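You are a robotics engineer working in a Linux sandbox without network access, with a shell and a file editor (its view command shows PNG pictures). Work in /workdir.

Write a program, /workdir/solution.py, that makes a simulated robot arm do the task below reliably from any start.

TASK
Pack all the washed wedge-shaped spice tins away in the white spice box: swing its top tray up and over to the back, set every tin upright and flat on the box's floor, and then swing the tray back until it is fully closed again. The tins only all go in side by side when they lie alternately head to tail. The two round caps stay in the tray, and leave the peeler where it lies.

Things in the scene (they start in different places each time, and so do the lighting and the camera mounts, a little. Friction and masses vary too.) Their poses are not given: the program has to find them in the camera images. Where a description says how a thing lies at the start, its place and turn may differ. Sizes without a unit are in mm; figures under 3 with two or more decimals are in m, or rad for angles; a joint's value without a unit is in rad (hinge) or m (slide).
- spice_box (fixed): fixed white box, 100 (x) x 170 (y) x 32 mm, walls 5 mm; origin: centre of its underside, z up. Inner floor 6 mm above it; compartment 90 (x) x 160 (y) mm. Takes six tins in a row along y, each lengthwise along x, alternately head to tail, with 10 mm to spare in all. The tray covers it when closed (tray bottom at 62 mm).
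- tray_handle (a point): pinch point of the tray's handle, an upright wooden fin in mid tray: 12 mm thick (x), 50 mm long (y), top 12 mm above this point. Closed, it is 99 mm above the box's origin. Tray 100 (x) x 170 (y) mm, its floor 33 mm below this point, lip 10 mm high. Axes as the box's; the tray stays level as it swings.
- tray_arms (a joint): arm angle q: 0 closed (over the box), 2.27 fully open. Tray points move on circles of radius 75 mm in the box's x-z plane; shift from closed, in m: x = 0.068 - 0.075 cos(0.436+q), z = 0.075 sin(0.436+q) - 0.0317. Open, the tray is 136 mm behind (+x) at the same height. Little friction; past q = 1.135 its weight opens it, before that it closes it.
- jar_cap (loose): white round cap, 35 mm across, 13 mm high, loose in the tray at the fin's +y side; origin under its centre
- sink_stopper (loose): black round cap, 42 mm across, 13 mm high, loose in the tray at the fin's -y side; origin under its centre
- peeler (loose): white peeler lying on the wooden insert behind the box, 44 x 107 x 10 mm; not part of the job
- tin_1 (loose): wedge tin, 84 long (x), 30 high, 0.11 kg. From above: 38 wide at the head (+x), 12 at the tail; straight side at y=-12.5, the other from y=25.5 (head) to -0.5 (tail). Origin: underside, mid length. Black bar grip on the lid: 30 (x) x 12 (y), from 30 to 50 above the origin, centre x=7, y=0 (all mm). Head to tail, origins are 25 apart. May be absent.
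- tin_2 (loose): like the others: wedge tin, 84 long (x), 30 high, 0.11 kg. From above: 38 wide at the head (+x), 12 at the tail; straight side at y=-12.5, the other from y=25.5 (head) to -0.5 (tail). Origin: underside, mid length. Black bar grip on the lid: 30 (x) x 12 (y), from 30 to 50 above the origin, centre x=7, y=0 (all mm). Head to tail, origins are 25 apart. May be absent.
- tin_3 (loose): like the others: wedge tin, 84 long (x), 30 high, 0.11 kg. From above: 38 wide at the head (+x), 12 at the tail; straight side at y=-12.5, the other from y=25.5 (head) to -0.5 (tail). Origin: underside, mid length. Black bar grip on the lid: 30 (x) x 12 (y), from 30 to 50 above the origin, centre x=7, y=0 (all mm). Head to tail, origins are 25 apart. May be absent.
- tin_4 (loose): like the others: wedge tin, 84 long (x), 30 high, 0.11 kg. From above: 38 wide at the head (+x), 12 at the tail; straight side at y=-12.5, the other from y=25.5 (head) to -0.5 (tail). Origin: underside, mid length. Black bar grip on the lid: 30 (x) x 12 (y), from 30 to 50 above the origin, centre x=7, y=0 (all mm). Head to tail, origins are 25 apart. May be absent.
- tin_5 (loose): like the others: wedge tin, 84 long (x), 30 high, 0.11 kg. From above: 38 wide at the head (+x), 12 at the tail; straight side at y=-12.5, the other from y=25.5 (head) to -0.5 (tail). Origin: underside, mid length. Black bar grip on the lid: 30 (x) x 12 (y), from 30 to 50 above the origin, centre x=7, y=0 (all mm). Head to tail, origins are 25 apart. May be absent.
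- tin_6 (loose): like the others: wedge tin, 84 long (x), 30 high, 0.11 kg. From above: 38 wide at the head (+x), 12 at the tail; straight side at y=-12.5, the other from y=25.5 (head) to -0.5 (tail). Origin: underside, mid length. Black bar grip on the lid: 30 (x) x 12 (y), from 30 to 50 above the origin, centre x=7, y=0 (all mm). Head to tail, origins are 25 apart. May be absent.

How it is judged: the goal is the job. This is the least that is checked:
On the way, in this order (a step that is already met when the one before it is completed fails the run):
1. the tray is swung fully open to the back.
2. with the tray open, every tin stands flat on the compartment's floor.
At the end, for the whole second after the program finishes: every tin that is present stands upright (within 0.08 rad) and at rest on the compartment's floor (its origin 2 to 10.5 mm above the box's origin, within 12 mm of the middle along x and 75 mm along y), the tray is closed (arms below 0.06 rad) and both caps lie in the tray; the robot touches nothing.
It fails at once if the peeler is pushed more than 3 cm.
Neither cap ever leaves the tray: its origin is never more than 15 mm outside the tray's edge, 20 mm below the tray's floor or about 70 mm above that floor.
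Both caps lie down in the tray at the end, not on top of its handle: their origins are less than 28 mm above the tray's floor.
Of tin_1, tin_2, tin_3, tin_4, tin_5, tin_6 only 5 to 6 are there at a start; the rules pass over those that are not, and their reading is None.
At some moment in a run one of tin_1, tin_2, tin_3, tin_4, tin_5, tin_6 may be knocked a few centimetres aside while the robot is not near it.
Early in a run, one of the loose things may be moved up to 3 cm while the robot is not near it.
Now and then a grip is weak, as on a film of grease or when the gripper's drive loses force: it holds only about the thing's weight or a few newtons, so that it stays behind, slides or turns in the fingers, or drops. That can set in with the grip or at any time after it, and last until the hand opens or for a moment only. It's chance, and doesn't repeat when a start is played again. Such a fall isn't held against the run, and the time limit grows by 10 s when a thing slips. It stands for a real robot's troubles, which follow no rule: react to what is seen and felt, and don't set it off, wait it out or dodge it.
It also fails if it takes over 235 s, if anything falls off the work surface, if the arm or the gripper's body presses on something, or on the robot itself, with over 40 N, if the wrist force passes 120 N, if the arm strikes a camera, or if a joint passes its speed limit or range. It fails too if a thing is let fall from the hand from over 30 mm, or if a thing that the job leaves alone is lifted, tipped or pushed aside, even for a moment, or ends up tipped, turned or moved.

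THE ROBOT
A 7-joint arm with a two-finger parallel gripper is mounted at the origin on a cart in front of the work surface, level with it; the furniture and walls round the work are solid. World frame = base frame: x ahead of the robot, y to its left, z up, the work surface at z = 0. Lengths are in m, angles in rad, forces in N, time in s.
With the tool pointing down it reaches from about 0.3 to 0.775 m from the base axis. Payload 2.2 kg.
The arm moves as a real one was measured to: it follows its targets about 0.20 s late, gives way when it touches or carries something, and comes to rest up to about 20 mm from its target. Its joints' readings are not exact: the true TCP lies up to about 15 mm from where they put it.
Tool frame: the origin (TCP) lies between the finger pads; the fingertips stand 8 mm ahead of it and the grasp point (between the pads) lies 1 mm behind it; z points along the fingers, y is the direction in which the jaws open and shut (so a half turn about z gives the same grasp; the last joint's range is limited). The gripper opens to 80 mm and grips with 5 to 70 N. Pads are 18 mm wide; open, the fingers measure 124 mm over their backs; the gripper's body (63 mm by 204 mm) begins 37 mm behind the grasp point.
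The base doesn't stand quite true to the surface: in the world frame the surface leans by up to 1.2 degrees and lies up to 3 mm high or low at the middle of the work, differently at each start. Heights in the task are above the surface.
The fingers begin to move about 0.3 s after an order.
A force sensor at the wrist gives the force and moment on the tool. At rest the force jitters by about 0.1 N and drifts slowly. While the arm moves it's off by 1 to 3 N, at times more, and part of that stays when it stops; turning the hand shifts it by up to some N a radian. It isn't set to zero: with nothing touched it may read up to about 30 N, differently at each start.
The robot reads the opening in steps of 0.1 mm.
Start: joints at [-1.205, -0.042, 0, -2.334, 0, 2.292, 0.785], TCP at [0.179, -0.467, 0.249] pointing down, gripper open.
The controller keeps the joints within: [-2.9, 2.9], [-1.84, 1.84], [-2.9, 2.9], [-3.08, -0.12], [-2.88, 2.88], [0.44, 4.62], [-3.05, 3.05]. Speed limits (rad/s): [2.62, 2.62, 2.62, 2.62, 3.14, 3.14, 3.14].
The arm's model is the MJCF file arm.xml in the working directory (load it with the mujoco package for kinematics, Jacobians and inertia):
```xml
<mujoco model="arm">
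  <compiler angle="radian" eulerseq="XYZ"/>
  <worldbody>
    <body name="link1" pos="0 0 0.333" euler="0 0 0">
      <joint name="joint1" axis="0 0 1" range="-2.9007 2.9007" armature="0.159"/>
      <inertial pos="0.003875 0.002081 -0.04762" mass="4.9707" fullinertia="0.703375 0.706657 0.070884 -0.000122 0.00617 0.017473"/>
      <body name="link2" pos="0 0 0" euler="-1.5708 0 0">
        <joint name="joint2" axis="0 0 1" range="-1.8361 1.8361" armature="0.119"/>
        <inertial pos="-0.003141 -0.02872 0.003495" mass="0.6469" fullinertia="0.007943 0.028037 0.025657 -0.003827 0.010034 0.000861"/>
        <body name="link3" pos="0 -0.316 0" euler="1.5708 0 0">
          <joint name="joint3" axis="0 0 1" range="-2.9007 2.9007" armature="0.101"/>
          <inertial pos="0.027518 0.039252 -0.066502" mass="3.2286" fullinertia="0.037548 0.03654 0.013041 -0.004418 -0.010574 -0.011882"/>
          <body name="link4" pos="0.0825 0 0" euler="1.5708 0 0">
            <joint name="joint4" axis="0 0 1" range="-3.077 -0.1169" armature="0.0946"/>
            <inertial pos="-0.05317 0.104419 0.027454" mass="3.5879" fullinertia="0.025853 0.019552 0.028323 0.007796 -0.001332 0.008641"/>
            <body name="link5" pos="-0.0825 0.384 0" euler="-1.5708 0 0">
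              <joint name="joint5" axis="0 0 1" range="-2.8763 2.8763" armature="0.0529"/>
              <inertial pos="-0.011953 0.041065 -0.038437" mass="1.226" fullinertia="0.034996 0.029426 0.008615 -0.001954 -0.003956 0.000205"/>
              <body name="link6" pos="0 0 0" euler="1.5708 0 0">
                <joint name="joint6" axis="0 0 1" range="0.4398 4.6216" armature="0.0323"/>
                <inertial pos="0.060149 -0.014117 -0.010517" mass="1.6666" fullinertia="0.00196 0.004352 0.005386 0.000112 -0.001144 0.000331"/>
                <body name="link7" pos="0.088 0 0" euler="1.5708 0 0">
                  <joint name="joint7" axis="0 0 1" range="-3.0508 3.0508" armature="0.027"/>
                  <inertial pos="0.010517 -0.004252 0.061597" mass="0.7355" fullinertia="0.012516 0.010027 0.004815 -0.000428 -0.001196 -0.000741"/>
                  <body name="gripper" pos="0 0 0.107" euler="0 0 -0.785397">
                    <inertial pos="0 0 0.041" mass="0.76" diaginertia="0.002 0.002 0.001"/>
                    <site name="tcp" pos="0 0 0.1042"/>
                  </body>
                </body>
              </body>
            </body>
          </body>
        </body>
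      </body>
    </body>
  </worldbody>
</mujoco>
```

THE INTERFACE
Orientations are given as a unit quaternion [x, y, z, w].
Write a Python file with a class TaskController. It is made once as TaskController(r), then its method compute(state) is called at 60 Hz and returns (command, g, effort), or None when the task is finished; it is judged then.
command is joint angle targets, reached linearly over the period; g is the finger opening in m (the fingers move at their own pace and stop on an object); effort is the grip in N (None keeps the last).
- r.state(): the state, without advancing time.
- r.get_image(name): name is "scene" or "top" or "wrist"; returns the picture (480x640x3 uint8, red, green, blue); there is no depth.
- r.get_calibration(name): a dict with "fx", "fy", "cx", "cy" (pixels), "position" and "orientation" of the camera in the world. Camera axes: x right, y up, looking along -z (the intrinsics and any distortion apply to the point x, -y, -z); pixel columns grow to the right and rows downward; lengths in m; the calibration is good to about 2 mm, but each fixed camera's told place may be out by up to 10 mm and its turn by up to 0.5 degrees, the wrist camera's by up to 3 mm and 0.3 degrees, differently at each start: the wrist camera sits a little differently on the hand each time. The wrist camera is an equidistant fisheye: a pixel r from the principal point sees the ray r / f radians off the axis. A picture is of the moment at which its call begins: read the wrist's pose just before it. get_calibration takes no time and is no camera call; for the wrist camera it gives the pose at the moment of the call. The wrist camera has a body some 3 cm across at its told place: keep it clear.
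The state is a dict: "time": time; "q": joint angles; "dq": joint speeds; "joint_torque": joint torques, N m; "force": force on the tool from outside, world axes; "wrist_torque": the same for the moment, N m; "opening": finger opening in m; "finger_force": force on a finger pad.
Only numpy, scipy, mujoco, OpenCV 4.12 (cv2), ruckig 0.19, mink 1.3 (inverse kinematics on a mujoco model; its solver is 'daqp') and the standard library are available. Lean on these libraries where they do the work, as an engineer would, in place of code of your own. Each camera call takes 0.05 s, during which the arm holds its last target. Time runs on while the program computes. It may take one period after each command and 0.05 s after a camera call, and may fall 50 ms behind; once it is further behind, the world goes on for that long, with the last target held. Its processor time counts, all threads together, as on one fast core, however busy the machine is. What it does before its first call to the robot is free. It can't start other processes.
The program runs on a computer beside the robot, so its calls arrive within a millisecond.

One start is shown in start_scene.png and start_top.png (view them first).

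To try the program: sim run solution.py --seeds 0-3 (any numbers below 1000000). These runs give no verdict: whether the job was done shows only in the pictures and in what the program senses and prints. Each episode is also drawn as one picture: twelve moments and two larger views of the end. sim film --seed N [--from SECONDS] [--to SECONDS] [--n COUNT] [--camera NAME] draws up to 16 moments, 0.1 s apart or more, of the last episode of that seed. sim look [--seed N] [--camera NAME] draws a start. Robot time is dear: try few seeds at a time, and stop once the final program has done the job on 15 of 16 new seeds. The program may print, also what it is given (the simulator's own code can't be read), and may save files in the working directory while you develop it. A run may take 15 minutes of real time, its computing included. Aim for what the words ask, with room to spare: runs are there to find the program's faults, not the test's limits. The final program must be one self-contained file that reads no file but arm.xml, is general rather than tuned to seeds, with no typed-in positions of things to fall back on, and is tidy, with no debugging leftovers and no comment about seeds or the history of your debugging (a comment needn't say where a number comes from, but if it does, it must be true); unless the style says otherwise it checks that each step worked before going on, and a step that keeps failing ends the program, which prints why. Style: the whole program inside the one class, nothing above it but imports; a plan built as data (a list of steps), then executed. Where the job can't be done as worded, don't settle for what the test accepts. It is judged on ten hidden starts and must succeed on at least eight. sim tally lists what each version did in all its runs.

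View /workdir/start_scene.png

View /workdir/start_top.png

```bash
cd /workdir; ls -la; sim --help; sim run --help; sim look --help; sim film --help; nproc; python -V
```

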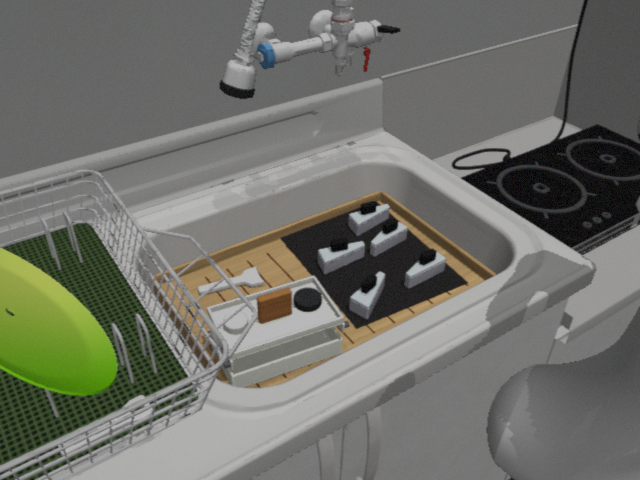

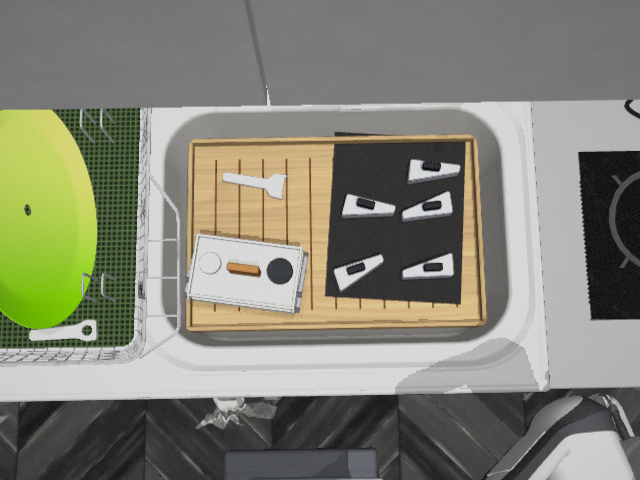

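```text
total 944
drwxr-xr-x  3 agent agent   4096 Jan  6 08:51 .
drwxr-xr-x 23 root  root    4096 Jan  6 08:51 ..
-rw-r--r--  1 agent agent   2539 Jan  1  1970 arm.xml
drwxr-xr-x  2 agent agent   4096 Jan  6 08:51 pics
-rw-r--r--  1 agent agent 490259 Jan  1  1970 start_scene.png
-rw-r--r--  1 agent agent 457469 Jan  1  1970 start_top.png
usage: sim [-h] {run,look,film,tally} ...

positional arguments:
  {run,look,film,tally}

options:
  -h, --help            show this help message and exit
usage: sim run [-h] [--seeds SEEDS] [--film] program

positional arguments:
  program

options:
  -h, --help     show this help message and exit
  --seeds SEEDS
  --film
usage: sim look [-h] [--seed SEED] [--camera CAMERA]

options:
  -h, --help       show this help message and exit
  --seed SEED
  --camera CAMERA
usage: sim film [-h] [--seed SEED] [--from START] [--to STOP] [--n N]
                [--camera CAMERA]

options:
  -h, --help       show this help message and exit
  --seed SEED
  --from START
  --to STOP
  --n N
  --camera CAMERA
4
Python 3.13.15
```

```bash
cd /workdir; for s in 1 2 3 4 5 6; do sim look --seed $s --camera top; done; sim look --seed 1 --camera wrist; ls pics; sim tally
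```

```text
picture: /workdir/pics/look_1.png
picture: /workdir/pics/look_2.png
picture: /workdir/pics/look_3.png
picture: /workdir/pics/look_4.png
picture: /workdir/pics/look_5.png
picture: /workdir/pics/look_6.png
picture: /workdir/pics/look_7.png
look_1.png
look_2.png
look_3.png
look_4.png
look_5.png
look_6.png
look_7.png
no runs yet
```

```bash
cd /workdir; python -c "
import cv2,numpy as np
ims=[cv2.imread(f'pics/look_{i}.png') for i in range(1,7)]
print(ims[0].shape)
ims=[cv2.resize(i[80:380,130:560],None,fx=1.5,fy=1.5,interpolation=cv2.INTER_CUBIC) for i in ims]
cv2.imwrite('m.png',np.vstack([np.hstack(ims[i:i+2]) for i in (0,2,4)]))"
```

View /workdir/m.png

View /workdir/pics/look_7.png

```text
(480, 640, 3)
```

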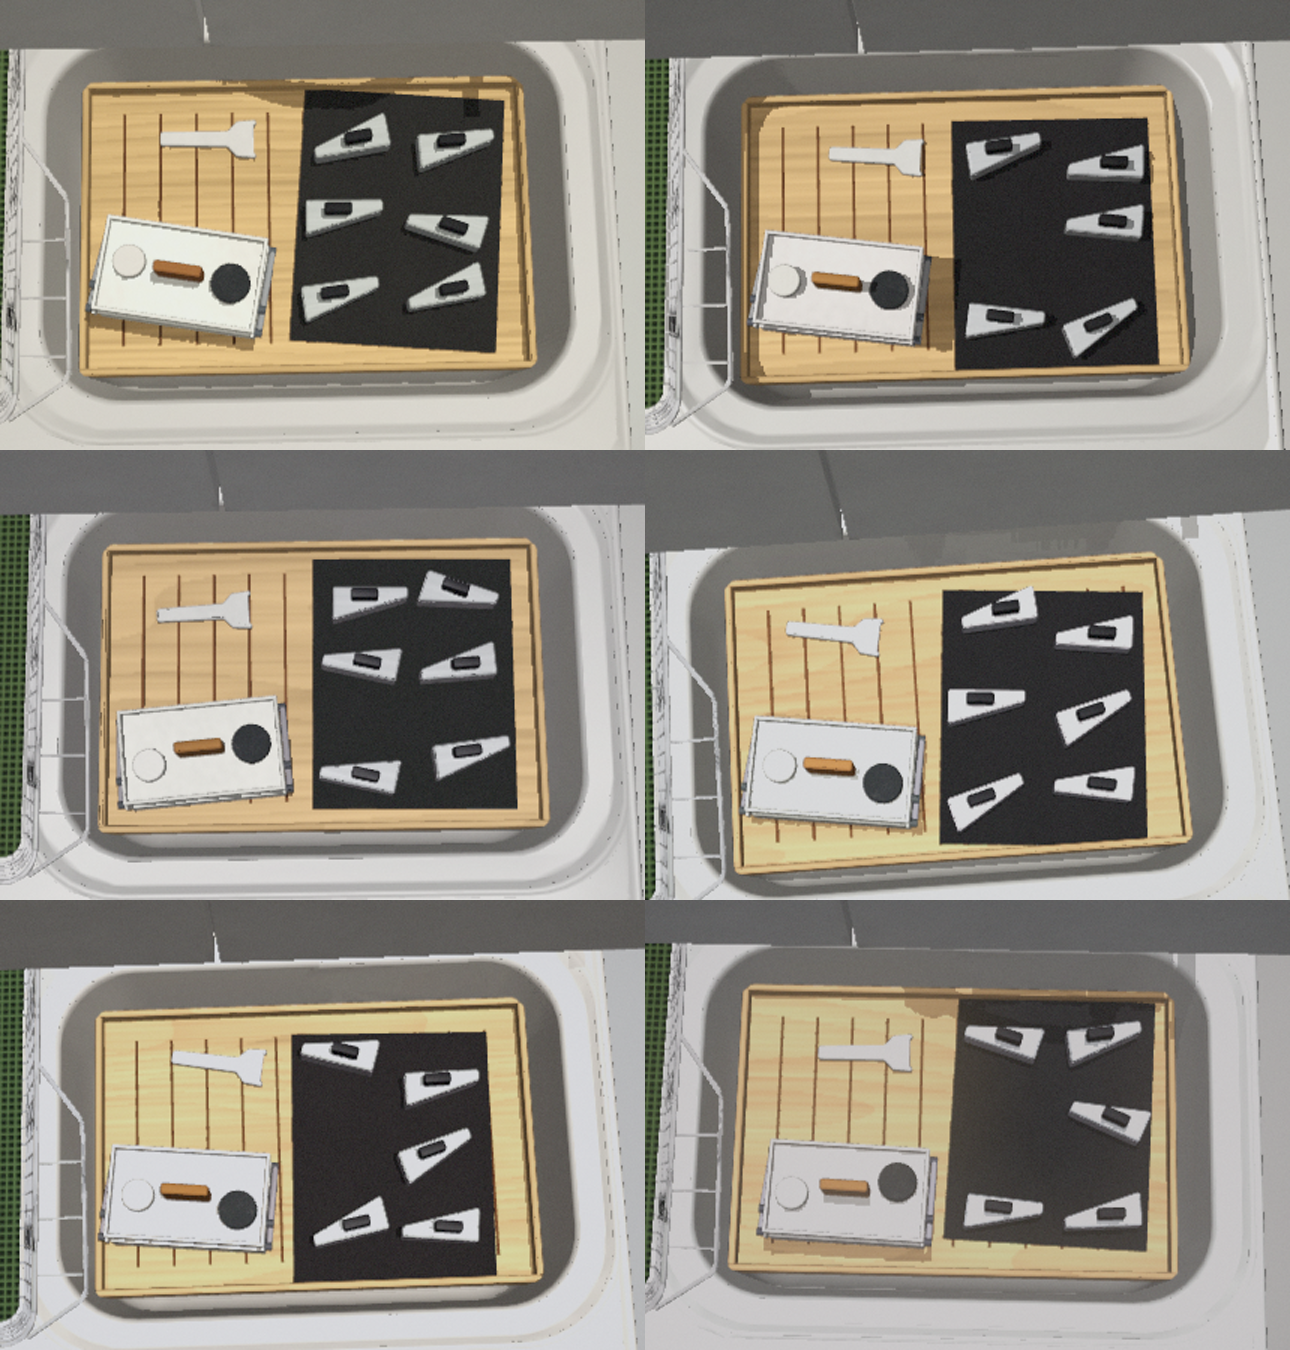

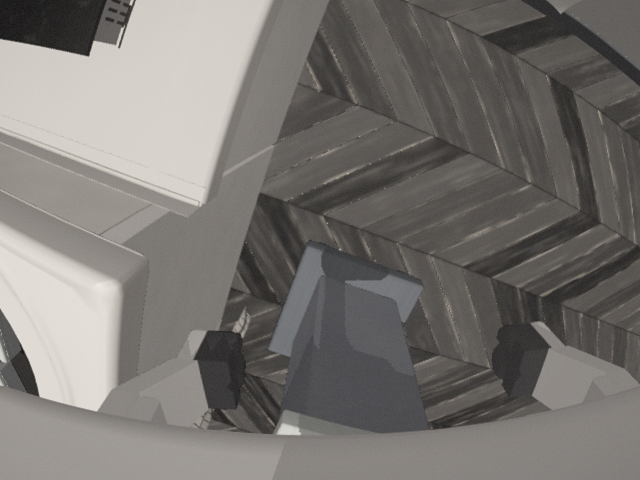

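```bash
cd /workdir; mkdir -p d; cat > probe.py <<'E'
import numpy as np, cv2, pickle, mujoco
from scipy.spatial.transform import Rotation as R
class TaskController:
    def __init__(s,r):
        s.r=r
        m=mujoco.MjModel.from_xml_path('arm.xml'); d=mujoco.MjData(m)
        st=r.state(); print(st)
        d.qpos[:]=st['q']; mujoco.mj_kinematics(m,d)
        p=d.site_xpos[0]; Rm=d.site_xmat[0].reshape(3,3); print(p,Rm)
        out={}
        for n in ('scene','top','wrist'):
            c=r.get_calibration(n); print(n,c); out[n]=(c,r.get_image(n))
        print(Rm.T@(np.array(c['position'])-p), Rm.T@R.from_quat(c['orientation']).as_matrix())
        pickle.dump(out,open('d/probe.pkl','wb'))
    def compute(s,st): return None
E
sim run probe.py --seeds 1
```

```text
seed 1: ran (1.45 s)
  peaks (forces smoothed over 0.04 s; joint_speed as a share of its limit): {'wrist_N': 0.06, 'joint_speed': 0.0}
  printed:
    {'time': 0.0, 'q': array([-1.20509972e+00, -3.63321954e-02,  1.00345019e-04, -2.33747237e+00,
            5.28753874e-07,  2.29200062e+00,  7.85399087e-01]), 'dq': array([-1.30067585e-03, -7.24829920e-05,  2.01323596e-03,  1.21883106e-03,
            1.11730613e-03,  1.71820683e-03,  6.42396602e-04]), 'joint_torque': array([  0.37900122, -27.73704023,   0.46126209,  21.76493252,
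             0.50791632,   2.62433208,   0.05041734]), 'force': array([  2.18992692, -13.30775142,  -6.1211296 ]), 'wrist_torque': array([ 0.03137767, -0.01469759,  0.02396006]), 'finger_force': 0.0, 'opening': 0.08051799999999999}
    [ 0.17818095 -0.46517202  0.24507441] [[ 3.57676602e-01 -9.33839808e-01 -3.26529545e-03]
     [-9.33800792e-01 -3.57691506e-01  8.53622165e-03]
     [-9.13943203e-03 -4.07127134e-06 -9.99958235e-01]]
    scene {'fx': 619.0237664240035, 'fy': 619.0237664240035, 'cx': 321.94253609002436, 'cy': 240.61511752361756, 'position': array([-0.03697753,  0.35580081,  0.78899218]), 'orientation': array([-0.19635355,  0.3714705 ,  0.8002043 , -0.42793462])}
    top {'fx': 842.9006963872027, 'fy': 842.9006963872027, 'cx': 332.6245882176559, 'cy': 235.28566313153837, 'position': array([ 0.32445549, -0.06383526,  1.45724184]), 'orientation': array([-0.05427793,  0.05691528,  0.71147105, -0.69830044])}
    wrist {'fx': 371.64829954431775, 'fy': 371.64829954431775, 'cx': 322.95483278699544, 'cy': 232.50104979073376, 'position': array([ 0.21829772, -0.52183896,  0.32825826]), 'orientation': array([ 0.02976632, -0.15809911,  0.9705853 , -0.17911674])}
    [ 0.06650421 -0.01719369 -0.08379509] [[-6.34767698e-04  9.51100207e-01  3.08881844e-01]
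     [ 9.99999145e-01  9.56909922e-04 -8.91441420e-04]
     [-1.14342222e-03  3.08881014e-01 -9.51100001e-01]]
1 run
```

```bash
cd /workdir; cat > g.py <<'E'
import numpy as np, cv2, pickle
from scipy.spatial.transform import Rotation as R
def proj(c,P,fish=False):
    Rm=R.from_quat(c['orientation']).as_matrix()
    p=(np.asarray(P,float)-c['position'])@Rm*[1,-1,-1]
    if fish:
        r=np.hypot(p[...,0],p[...,1]); k=np.arctan2(r,p[...,2])/np.maximum(r,1e-9)
    else: k=1/p[...,2]
    return np.stack([c['cx']+c['fx']*p[...,0]*k,c['cy']+c['fy']*p[...,1]*k],-1)
def ray(c,u,v,fish=False):
    x=(u-c['cx'])/c['fx'];y=(v-c['cy'])/c['fy']
    if fish:
        r=np.hypot(x,y); d=np.array([x/r*np.sin(r),y/r*np.sin(r),np.cos(r)])
    else: d=np.array([x,y,1.])
    d=R.from_quat(c['orientation']).as_matrix()@(d*[1,-1,-1]); return d/np.linalg.norm(d)
def tri(obs):
    A=np.zeros((3,3));b=np.zeros(3)
    for c,u,v,f in obs:
        d=ray(c,u,v,f);M=np.eye(3)-np.outer(d,d);A+=M;b+=M@c['position']
    return np.linalg.solve(A,b)
def onz(c,u,v,z,fish=False):
    d=ray(c,u,v,fish); return c['position']+d*(z-c['position'][2])/d[2]
E
python -c "
from g import *
o=pickle.load(open('d/probe.pkl','rb'))
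cv2.imwrite('a.png',cv2.resize(o['top'][1][...,::-1],None,fx=2,fy=2,interpolation=cv2.INTER_CUBIC))
cv2.imwrite('b.png',cv2.resize(o['scene'][1][...,::-1],None,fx=2,fy=2,interpolation=cv2.INTER_CUBIC))
"
```

View /workdir/a.png

View /workdir/b.png

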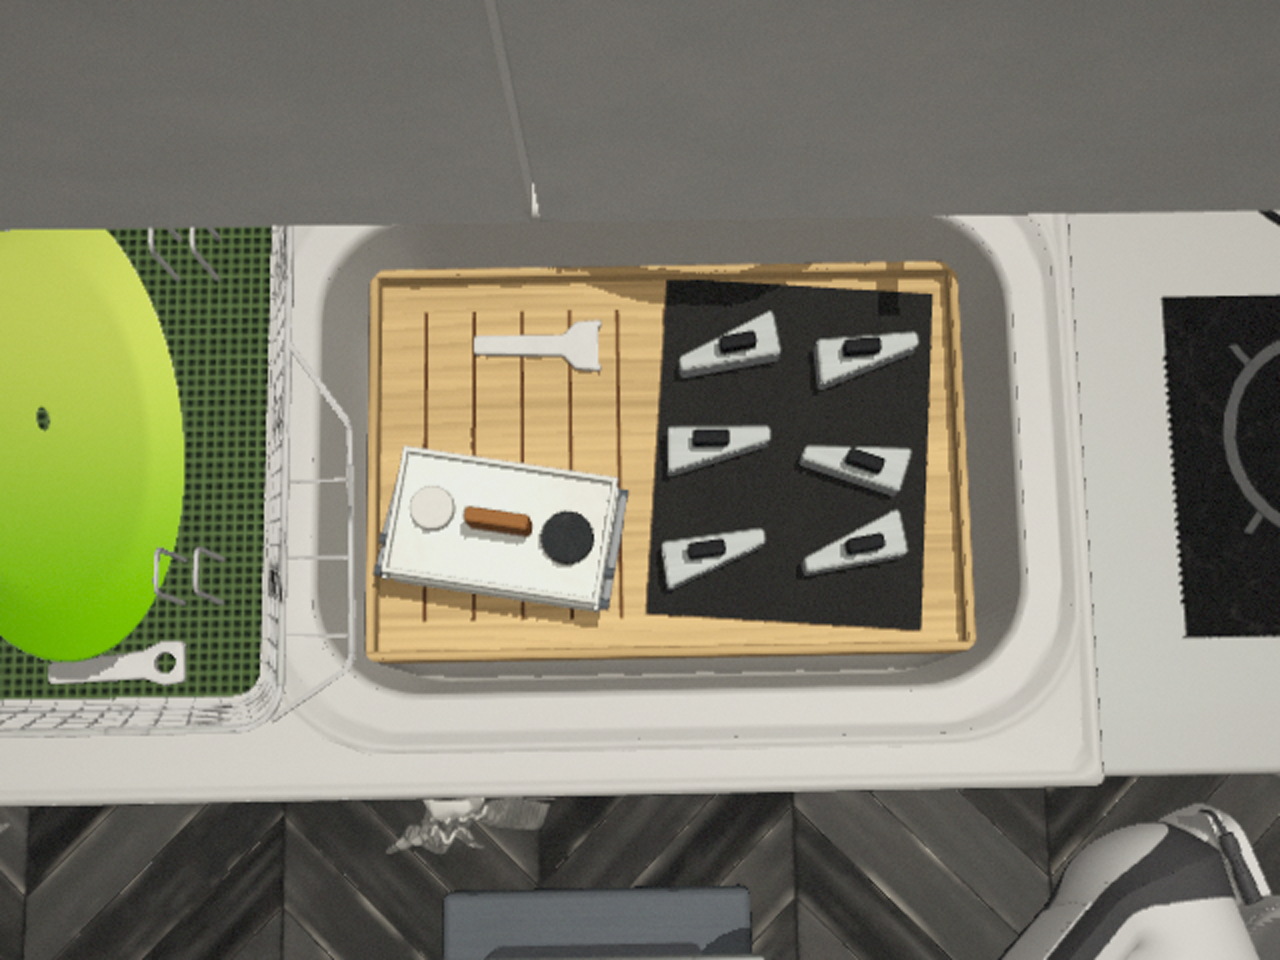

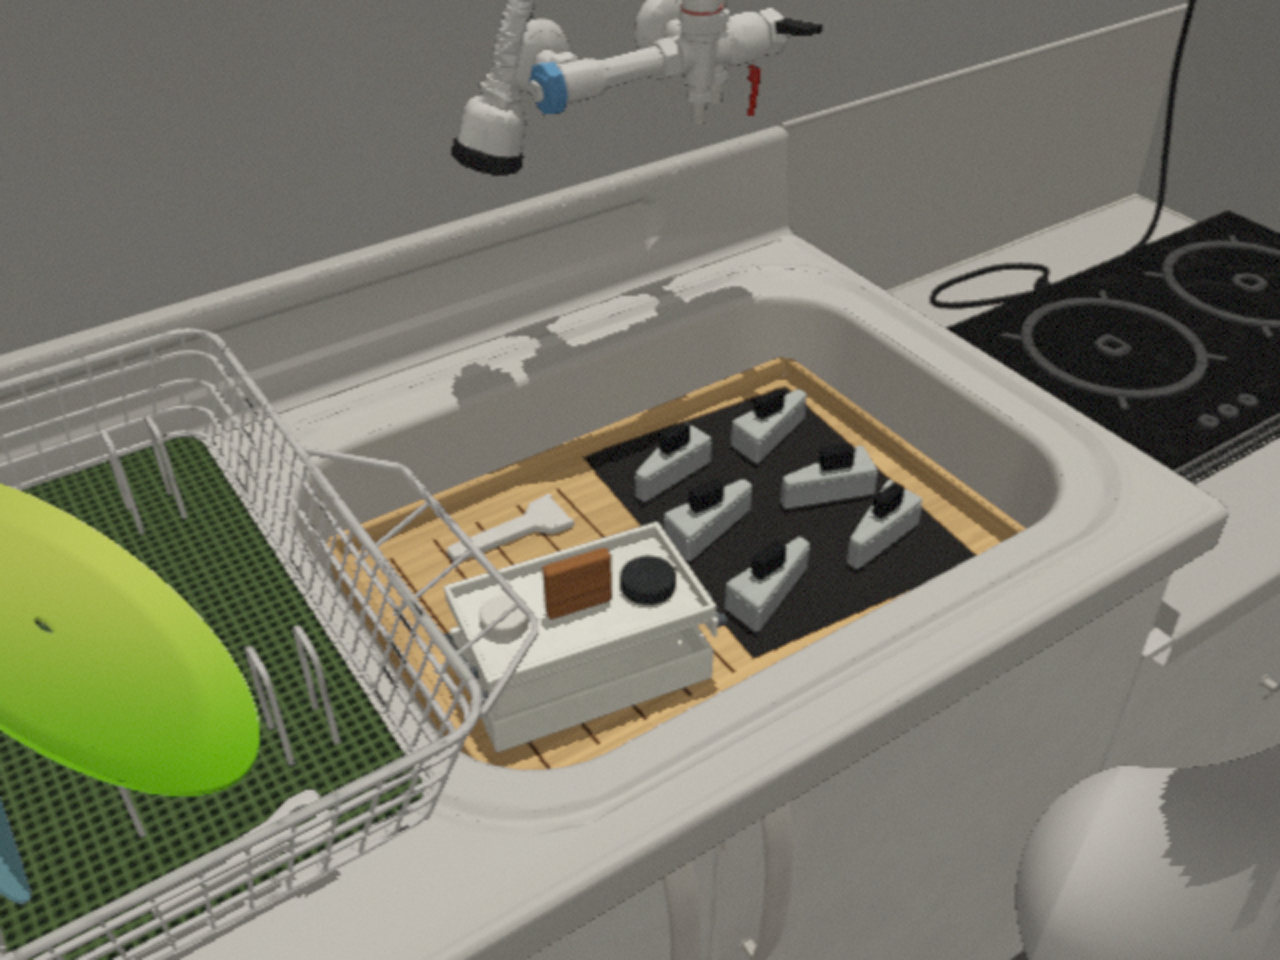

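```bash
cd /workdir; python -c "
from g import *
np.set_printoptions(precision=3,suppress=True)
o=pickle.load(open('d/probe.pkl','rb'))
T=o['top'][0];S=o['scene'][0]
def t(n,a,b): 
    P=tri([(T,a[0]/2,a[1]/2,0),(S,b[0]/2,b[1]/2,0)]);print(n,P,proj(T,P)*2-a)
t('mat back left',(667,280),(585,458))
t('mat front left',(647,612),(753,657))
t('insert back right',(950,263),(787,360))
t('black cap',(567,538),(648,577))
t('rack handle back',(348,420),(403,467))
t('rack handle front',(350,672),(537,630))
t('rack attach back',(292,352),(310,452))
t('sink corner',(1102,780),(1225,512))
t('tray corner',(404,447),(445,588))
for n,(u,v,z) in dict(rimfront=(640,695,.08),rimright=(1022,500,.08),rimleft=(315,500,.08),ins1=(370,660,.02),ins2=(972,648,.02),ins3=(375,272,.02),fin=(497,518,.111),t1=(706,548,.05),t2=(866,544,.05),t3=(862,346,.05),t4=(737,341,.05),peel=(540,346,0)).items(): print(n,onz(T,u/2,v/2,z))
for z in (.2,.25,.3,.35,.4): print('spray',onz(S,487/2,165/2,z),'cab',onz(T,320,108,z+.4))
"
```

```text
mat back left [ 0.701 -0.077  0.092] [1.56  1.232]
mat front left [ 0.425 -0.054  0.1  ] [-0.216 -0.212]
insert back right [ 0.708 -0.311  0.104] [1.347 1.27 ]
black cap [0.477 0.005 0.173] [0.316 0.269]
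rack handle back [0.547 0.149 0.292] [4.65  2.877]
rack handle front [0.373 0.148 0.297] [0.09  0.066]
rack attach back [0.598 0.19  0.288] [4.152 2.288]
sink corner [ 0.29  -0.391  0.177] [-2.565 -3.716]
tray corner [0.55 0.13 0.17] [1.957 1.305]
rimfront [ 0.359 -0.047  0.08 ]
rimright [ 0.513 -0.365  0.08 ]
rimleft [0.524 0.218 0.08 ]
ins1 [0.395 0.182 0.02 ]
ins2 [ 0.395 -0.329  0.02 ]
ins3 [0.734 0.18  0.02 ]
fin [0.502 0.065 0.111]
t1 [ 0.481 -0.104  0.05 ]
t2 [ 0.482 -0.239  0.05 ]
t3 [ 0.653 -0.242  0.05 ]
t4 [ 0.659 -0.135  0.05 ]
peel [0.669 0.037 0.   ]
spray [ 1.057 -0.181  0.2  ] cab [ 0.597 -0.058  0.6  ]
spray [ 0.964 -0.136  0.25 ] cab [ 0.581 -0.058  0.65 ]
spray [ 0.871 -0.09   0.3  ] cab [ 0.565 -0.058  0.7  ]
spray [ 0.778 -0.044  0.35 ] cab [ 0.549 -0.059  0.75 ]
spray [0.685 0.001 0.4  ] cab [ 0.533 -0.059  0.8  ]
```

```bash
cd /workdir; cat > base.py <<'E'
import numpy as np, cv2, pickle, mujoco, mink
from scipy.spatial.transform import Rotation as R, Slerp
class TaskController:
    def __init__(s,r):
        s.m=mujoco.MjModel.from_xml_path('arm.xml'); s.d=mujoco.MjData(s.m)
        s.cfg=mink.Configuration(s.m)
        s.task=mink.FrameTask('tcp','site',1.0,0.5,lm_damping=1e-4)
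        s.post=mink.PostureTask(s.m,cost=np.array([0,0,0.05,0,0,0,0.])); s.post.set_target(np.zeros(7))
        s.r=r; s.st=r.state(); s.q=s.st['q'].copy(); s.cfg.update(s.q)
        s.p,s.R=s.fk(s.q); s.g=0.08; s.eff=20; s.log=[]; s.shots=[]; s.bias=np.zeros(7)
        s.gen=s.run()
    def fk(s,q):
        s.d.qpos[:]=q; mujoco.mj_kinematics(s.m,s.d); return s.d.site_xpos[0].copy(),s.d.site_xmat[0].reshape(3,3).copy()
    def ik(s,p,Rm):
        s.task.set_target(mink.SE3.from_rotation_and_translation(mink.SO3.from_matrix(Rm),p))
        for _ in range(2):
            s.cfg.integrate_inplace(mink.solve_ik(s.cfg,[s.task,s.post],1.0,'daqp',damping=1e-6),1.0)
        s.q=s.cfg.q.copy(); s.p=p; s.R=Rm
    def down(s,yaw,tilt=(0,0)):
        return (R.from_rotvec([tilt[0],tilt[1],0])*R.from_euler('z',yaw)).as_matrix()@np.diag([1,-1,-1.])
    def move(s,p,Rm,T):
        p0=s.p.copy(); sl=Slerp([0,1],R.from_matrix([s.R,Rm])); n=int(T*60)
        for i in range(1,n+1):
            u=i/n; u=u**3*(10-15*u+6*u*u)
            s.ik(p0+(np.array(p)-p0)*u,sl(min(u,1)).as_matrix()); yield
    def wait(s,T):
        for i in range(int(T*60)): yield
    def shot(s,n='wrist'):
        st=s.r.state(); c=s.r.get_calibration(n); s.shots.append(dict(name=n,c=c,im=s.r.get_image(n),q=st['q'],fk=s.fk(st['q']),t=st['time'],op=st['opening']))
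    def compute(s,st):
        s.st=st
        try: next(s.gen)
        except StopIteration:
            pickle.dump((s.log,s.shots),open(s.OUT,'wb')); return None
        s.log.append((st,s.q.copy(),s.bias.copy()))
        return s.q+s.bias,s.g,s.eff
E
cp base.py p2.py; cat >> p2.py <<'E'
    OUT='d/p2.pkl'
    def run(s):
        s.shot('top'); s.shot('scene')
        yield from s.move([0.25,-0.42,0.34],s.down(-0.9),1.2)
        for p,y,t in [([0.48,-0.22,0.33],0,(0,0)),([0.56,-0.2,0.28],0,(0,0)),([0.48,-0.2,0.33],0,(0,-0.8)),([0.48,-0.05,0.33],0,(0,-0.8)),([0.48,-0.05,0.33],0,(0,0)),([0.48,-0.05,0.33],-1.57,(0.5,0)),([0.55,-0.05,0.30],-1.57,(0.5,0)),([0.48,0.04,0.30],-1.57,(0,0)),([0.48,0.04,0.25],-1.57,(0,0))]:
            yield from s.move(p,s.down(y,t),2.0)
            yield from s.wait(1.0)
            s.shot(); print(np.round(1000*(s.fk(s.st['q'])[0]-s.p),1),np.round(s.st['q']-s.q,4),s.st['force'].round(1))
        s.shot('scene'); s.shot('top')
        s.g=0.03; yield from s.wait(1.2); s.shot()
        s.g=0.0; yield from s.wait(1.2); s.shot()
E
sim run p2.py --seeds 1; python -c "
from g import *
l,sh=pickle.load(open('d/p2.pkl','rb'))
ims=[x['im'][...,::-1] for x in sh[2:]]
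cv2.imwrite('a.png',np.vstack([np.hstack(ims[i:i+2]) for i in (0,2,4)]))
cv2.imwrite('b.png',np.vstack([np.hstack(ims[i:i+2]) for i in (6,8,11)]))
for x in sh:
  if x['name']=='wrist': p,Rm=x['fk'];print(Rm.T@(x['c']['position']-p))
"
```

View /workdir/a.png

View /workdir/b.png

```text
seed 1: ran (32.65 s)
  peaks (forces smoothed over 0.04 s; joint_speed as a share of its limit): {'wrist_N': 0.96, 'joint_speed': 0.49}
  printed:
    [-5.9  3.  -7.1] [-0.0079 -0.0067  0.0085 -0.0241  0.      0.0059  0.0145] [  2.7 -10.8  -6.1]
    [-8.8  1.  -5.8] [-0.0119 -0.0073  0.0085 -0.0209  0.     -0.0078 -0.0172] [  2.8 -11.   -6.1]
    [  2.1  -2.3 -10.7] [-0.014   0.0285  0.0007  0.0106 -0.0271 -0.0243  0.0209] [  1.4 -10.8  -5.1]
    [  2.3  -2.2 -11.5] [-0.0121  0.0296  0.0007  0.0157  0.0242 -0.0265 -0.0349] [  1.3 -11.1  -5. ]
    [-4.1  2.8 -8.2] [-0.0004 -0.0059  0.0002 -0.0283  0.0183  0.0238 -0.0213] [  2.8 -11.   -6.1]
    [ 0.  -1.1 -6.8] [ 0.0044  0.0156 -0.0001  0.005  -0.0206 -0.0001 -0.0112] [  1.7 -14.   -7.4]
    [-9.8 -3.5 -6.6] [-0.007  -0.0066 -0.0001 -0.0206 -0.0174 -0.0078 -0.0184] [  1.5 -13.9  -7.1]
    [ 1.2 -0.8 -7.6] [-0.0083  0.0294  0.001   0.0189  0.0198 -0.0218 -0.026 ] [  1.9 -13.6  -6.1]
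    [-3.4 -1.7 -2.9] [-0.0083  0.0064  0.001   0.005   0.0198 -0.0235 -0.026 ] [  1.8 -13.7  -6.1]
seed 1 drawn, picture: /workdir/pics/film_2_1.png
1 run
[ 0.06650329 -0.01719526 -0.08379434]
[ 0.06650163 -0.01719201 -0.08379384]
[ 0.06650371 -0.0171959  -0.08379418]
[ 0.06650423 -0.01719463 -0.08379433]
[ 0.06650372 -0.01719278 -0.08379393]
[ 0.06650868 -0.01719644 -0.08379567]
[ 0.06650615 -0.01719564 -0.0837963 ]
[ 0.06650672 -0.01719715 -0.08379542]
[ 0.06650709 -0.01719713 -0.08379619]
[ 0.06650743 -0.01719723 -0.08379462]
[ 0.06650698 -0.01719726 -0.08379561]
```

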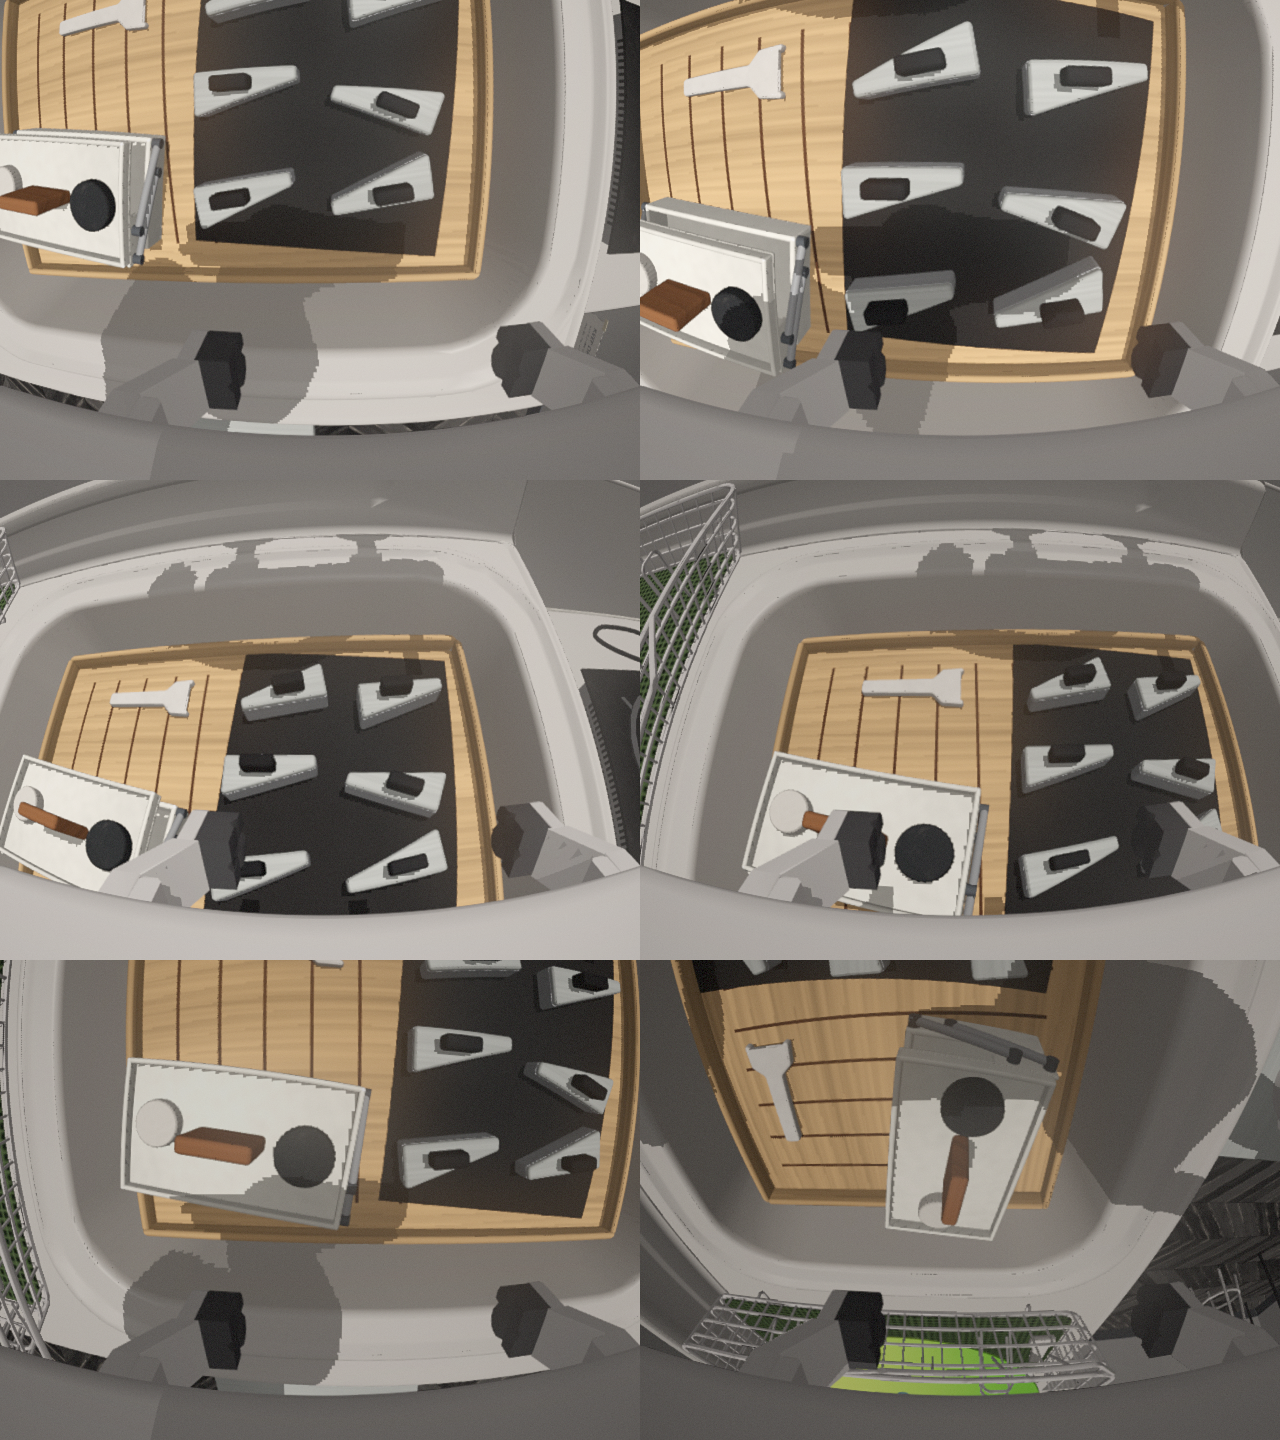

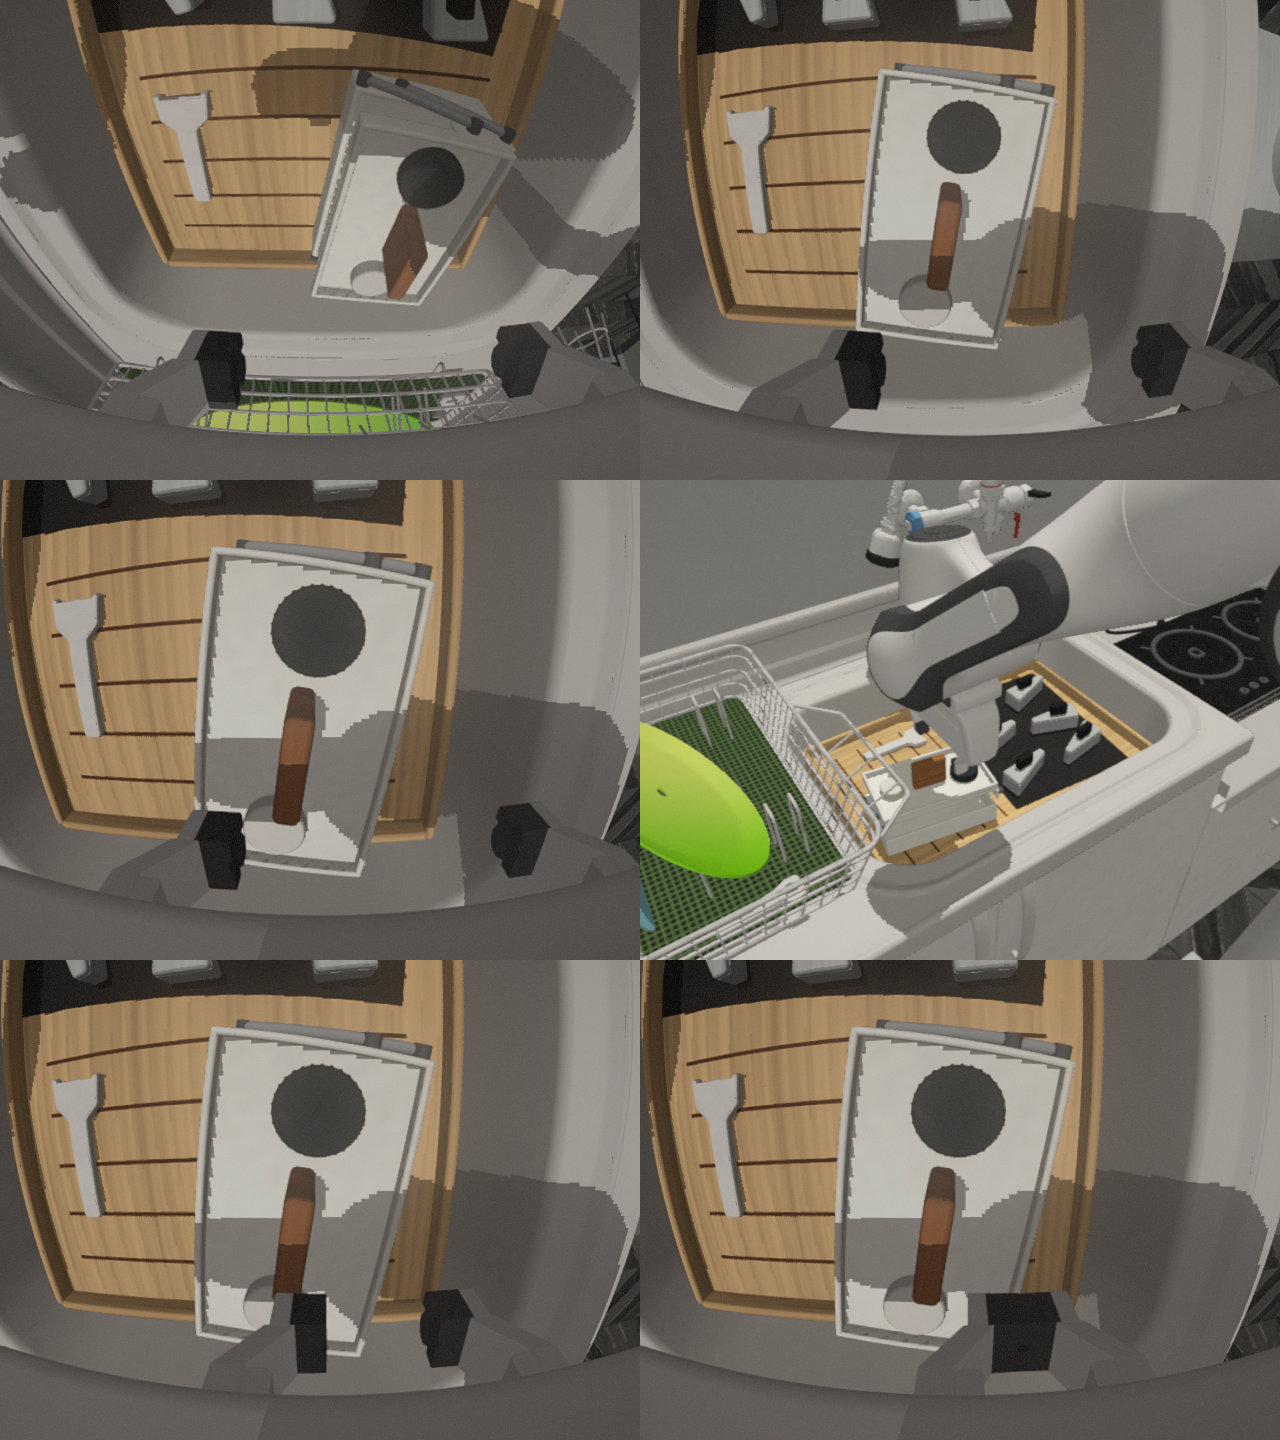

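```bash
cd /workdir; python -c "import matplotlib; print(matplotlib.__version__)"; cat > pl.py <<'E'
import numpy as np, cv2
def plot(fn,t,rows,W=1500,H=170):
    cols=[(255,0,0),(0,140,0),(0,0,255),(0,160,200),(200,0,200),(0,0,0),(160,160,0)]
    out=[]
    for name,ys in rows:
        im=np.full((H,W,3),255,np.uint8); lo=min(np.min(y) for y in ys); hi=max(np.max(y) for y in ys)+1e-9
        X=(t-t[0])/(t[-1]-t[0])*(W-1); f=lambda y:(H-5-(y-lo)/(hi-lo)*(H-10))
        for k in range(int(np.ceil(t[0])),int(t[-1])+1):
            x=int((k-t[0])/(t[-1]-t[0])*(W-1)); cv2.line(im,(x,0),(x,H),(225,225,225)); cv2.putText(im,str(k),(x,H-3),0,.3,(90,90,90))
        cv2.line(im,(0,int(f(0))),(W,int(f(0))),(180,180,180))
        for y,c in zip(ys,cols): cv2.polylines(im,[np.int32(np.c_[X,f(y)])],False,c,1,cv2.LINE_AA)
        cv2.putText(im,f'{name} [{lo:.4f},{hi:.4f}]',(5,14),0,.5,(0,0,0)); im[-1]=0; out.append(im)
    cv2.imwrite(fn,np.vstack(out))
E
python -c "
from g import *
from pl import *
l,sh=pickle.load(open('d/p2.pkl','rb'))
t=np.array([x[0]['time'] for x in l]);q=np.array([x[0]['q'] for x in l]);u=np.array([x[1] for x in l]);dq=np.array([x[0]['dq'] for x in l])
plot('a.png',t,[(f'j{j+1} u-q, 0.2dq, rest',[u[:,j]-q[:,j],.2*dq[:,j],u[:,j]-q[:,j]-.2*dq[:,j]]) for j in range(7)])
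np.set_printoptions(precision=3,suppress=True)
W=[x['c'] for x in sh[2:]]
def t(n,*o): 
    ob=[(W[i],u,v,1) for i,u,v in o];P=tri(ob);print(n,P,[(proj(c,P,1)-[u,v]).round(1) for c,u,v,_ in ob])
t('mat back left',(2,246,655-480),(3,1013-640,645-480))
t('mat front right',(0,435,255),(1,1094-640,352),(4,581,1217-960))
t('mat front left',(0,195,240),(4,379,1199-960))
t('tray corner',(3,776-640,753-480),(4,128,1058-960),(7,857-640,329),(5,886-640,1230-960),(6,312,296))
t('tray corner2',(3,980-640,790-480),(4,367,1088-960),(7,879-640,70),(8,211,548-480))
t('backsplash corner',(2,513,540-480),(3,1240-640,553-480))
"
```

View /workdir/a.png

```text
mat back left [ 0.723 -0.089  0.08 ] [array([-0.3, -3.8]), array([0.2, 3.8])]
mat front right [ 0.418 -0.3    0.1  ] [array([-0.4, -2.6]), array([0.3, 0. ]), array([0. , 2.2])]
mat front left [ 0.432 -0.078  0.09 ] [array([-0.1, -2.7]), array([0. , 2.8])]
tray corner [0.563 0.118 0.156] [array([4.9, 1.3]), array([-3.3, -1. ]), array([6.9, 0.1]), array([-1.6,  0.2]), array([-2.9,  2.3])]
tray corner2 [ 0.536 -0.049  0.184] [array([ 5.8, -4.7]), array([-7.4,  0.4]), array([4.1, 1.8]), array([ 1.5, -3.8])]
backsplash corner [ 0.842 -0.419  0.172] [array([ 0. , -3.5]), array([-0.2,  3.1])]
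Traceback (most recent call last):
  File "<string>", line 1, in <module>
    import matplotlib; print(matplotlib.__version__)
    ^^^^^^^^^^^^^^^^^
ModuleNotFoundError: No module named 'matplotlib'
```

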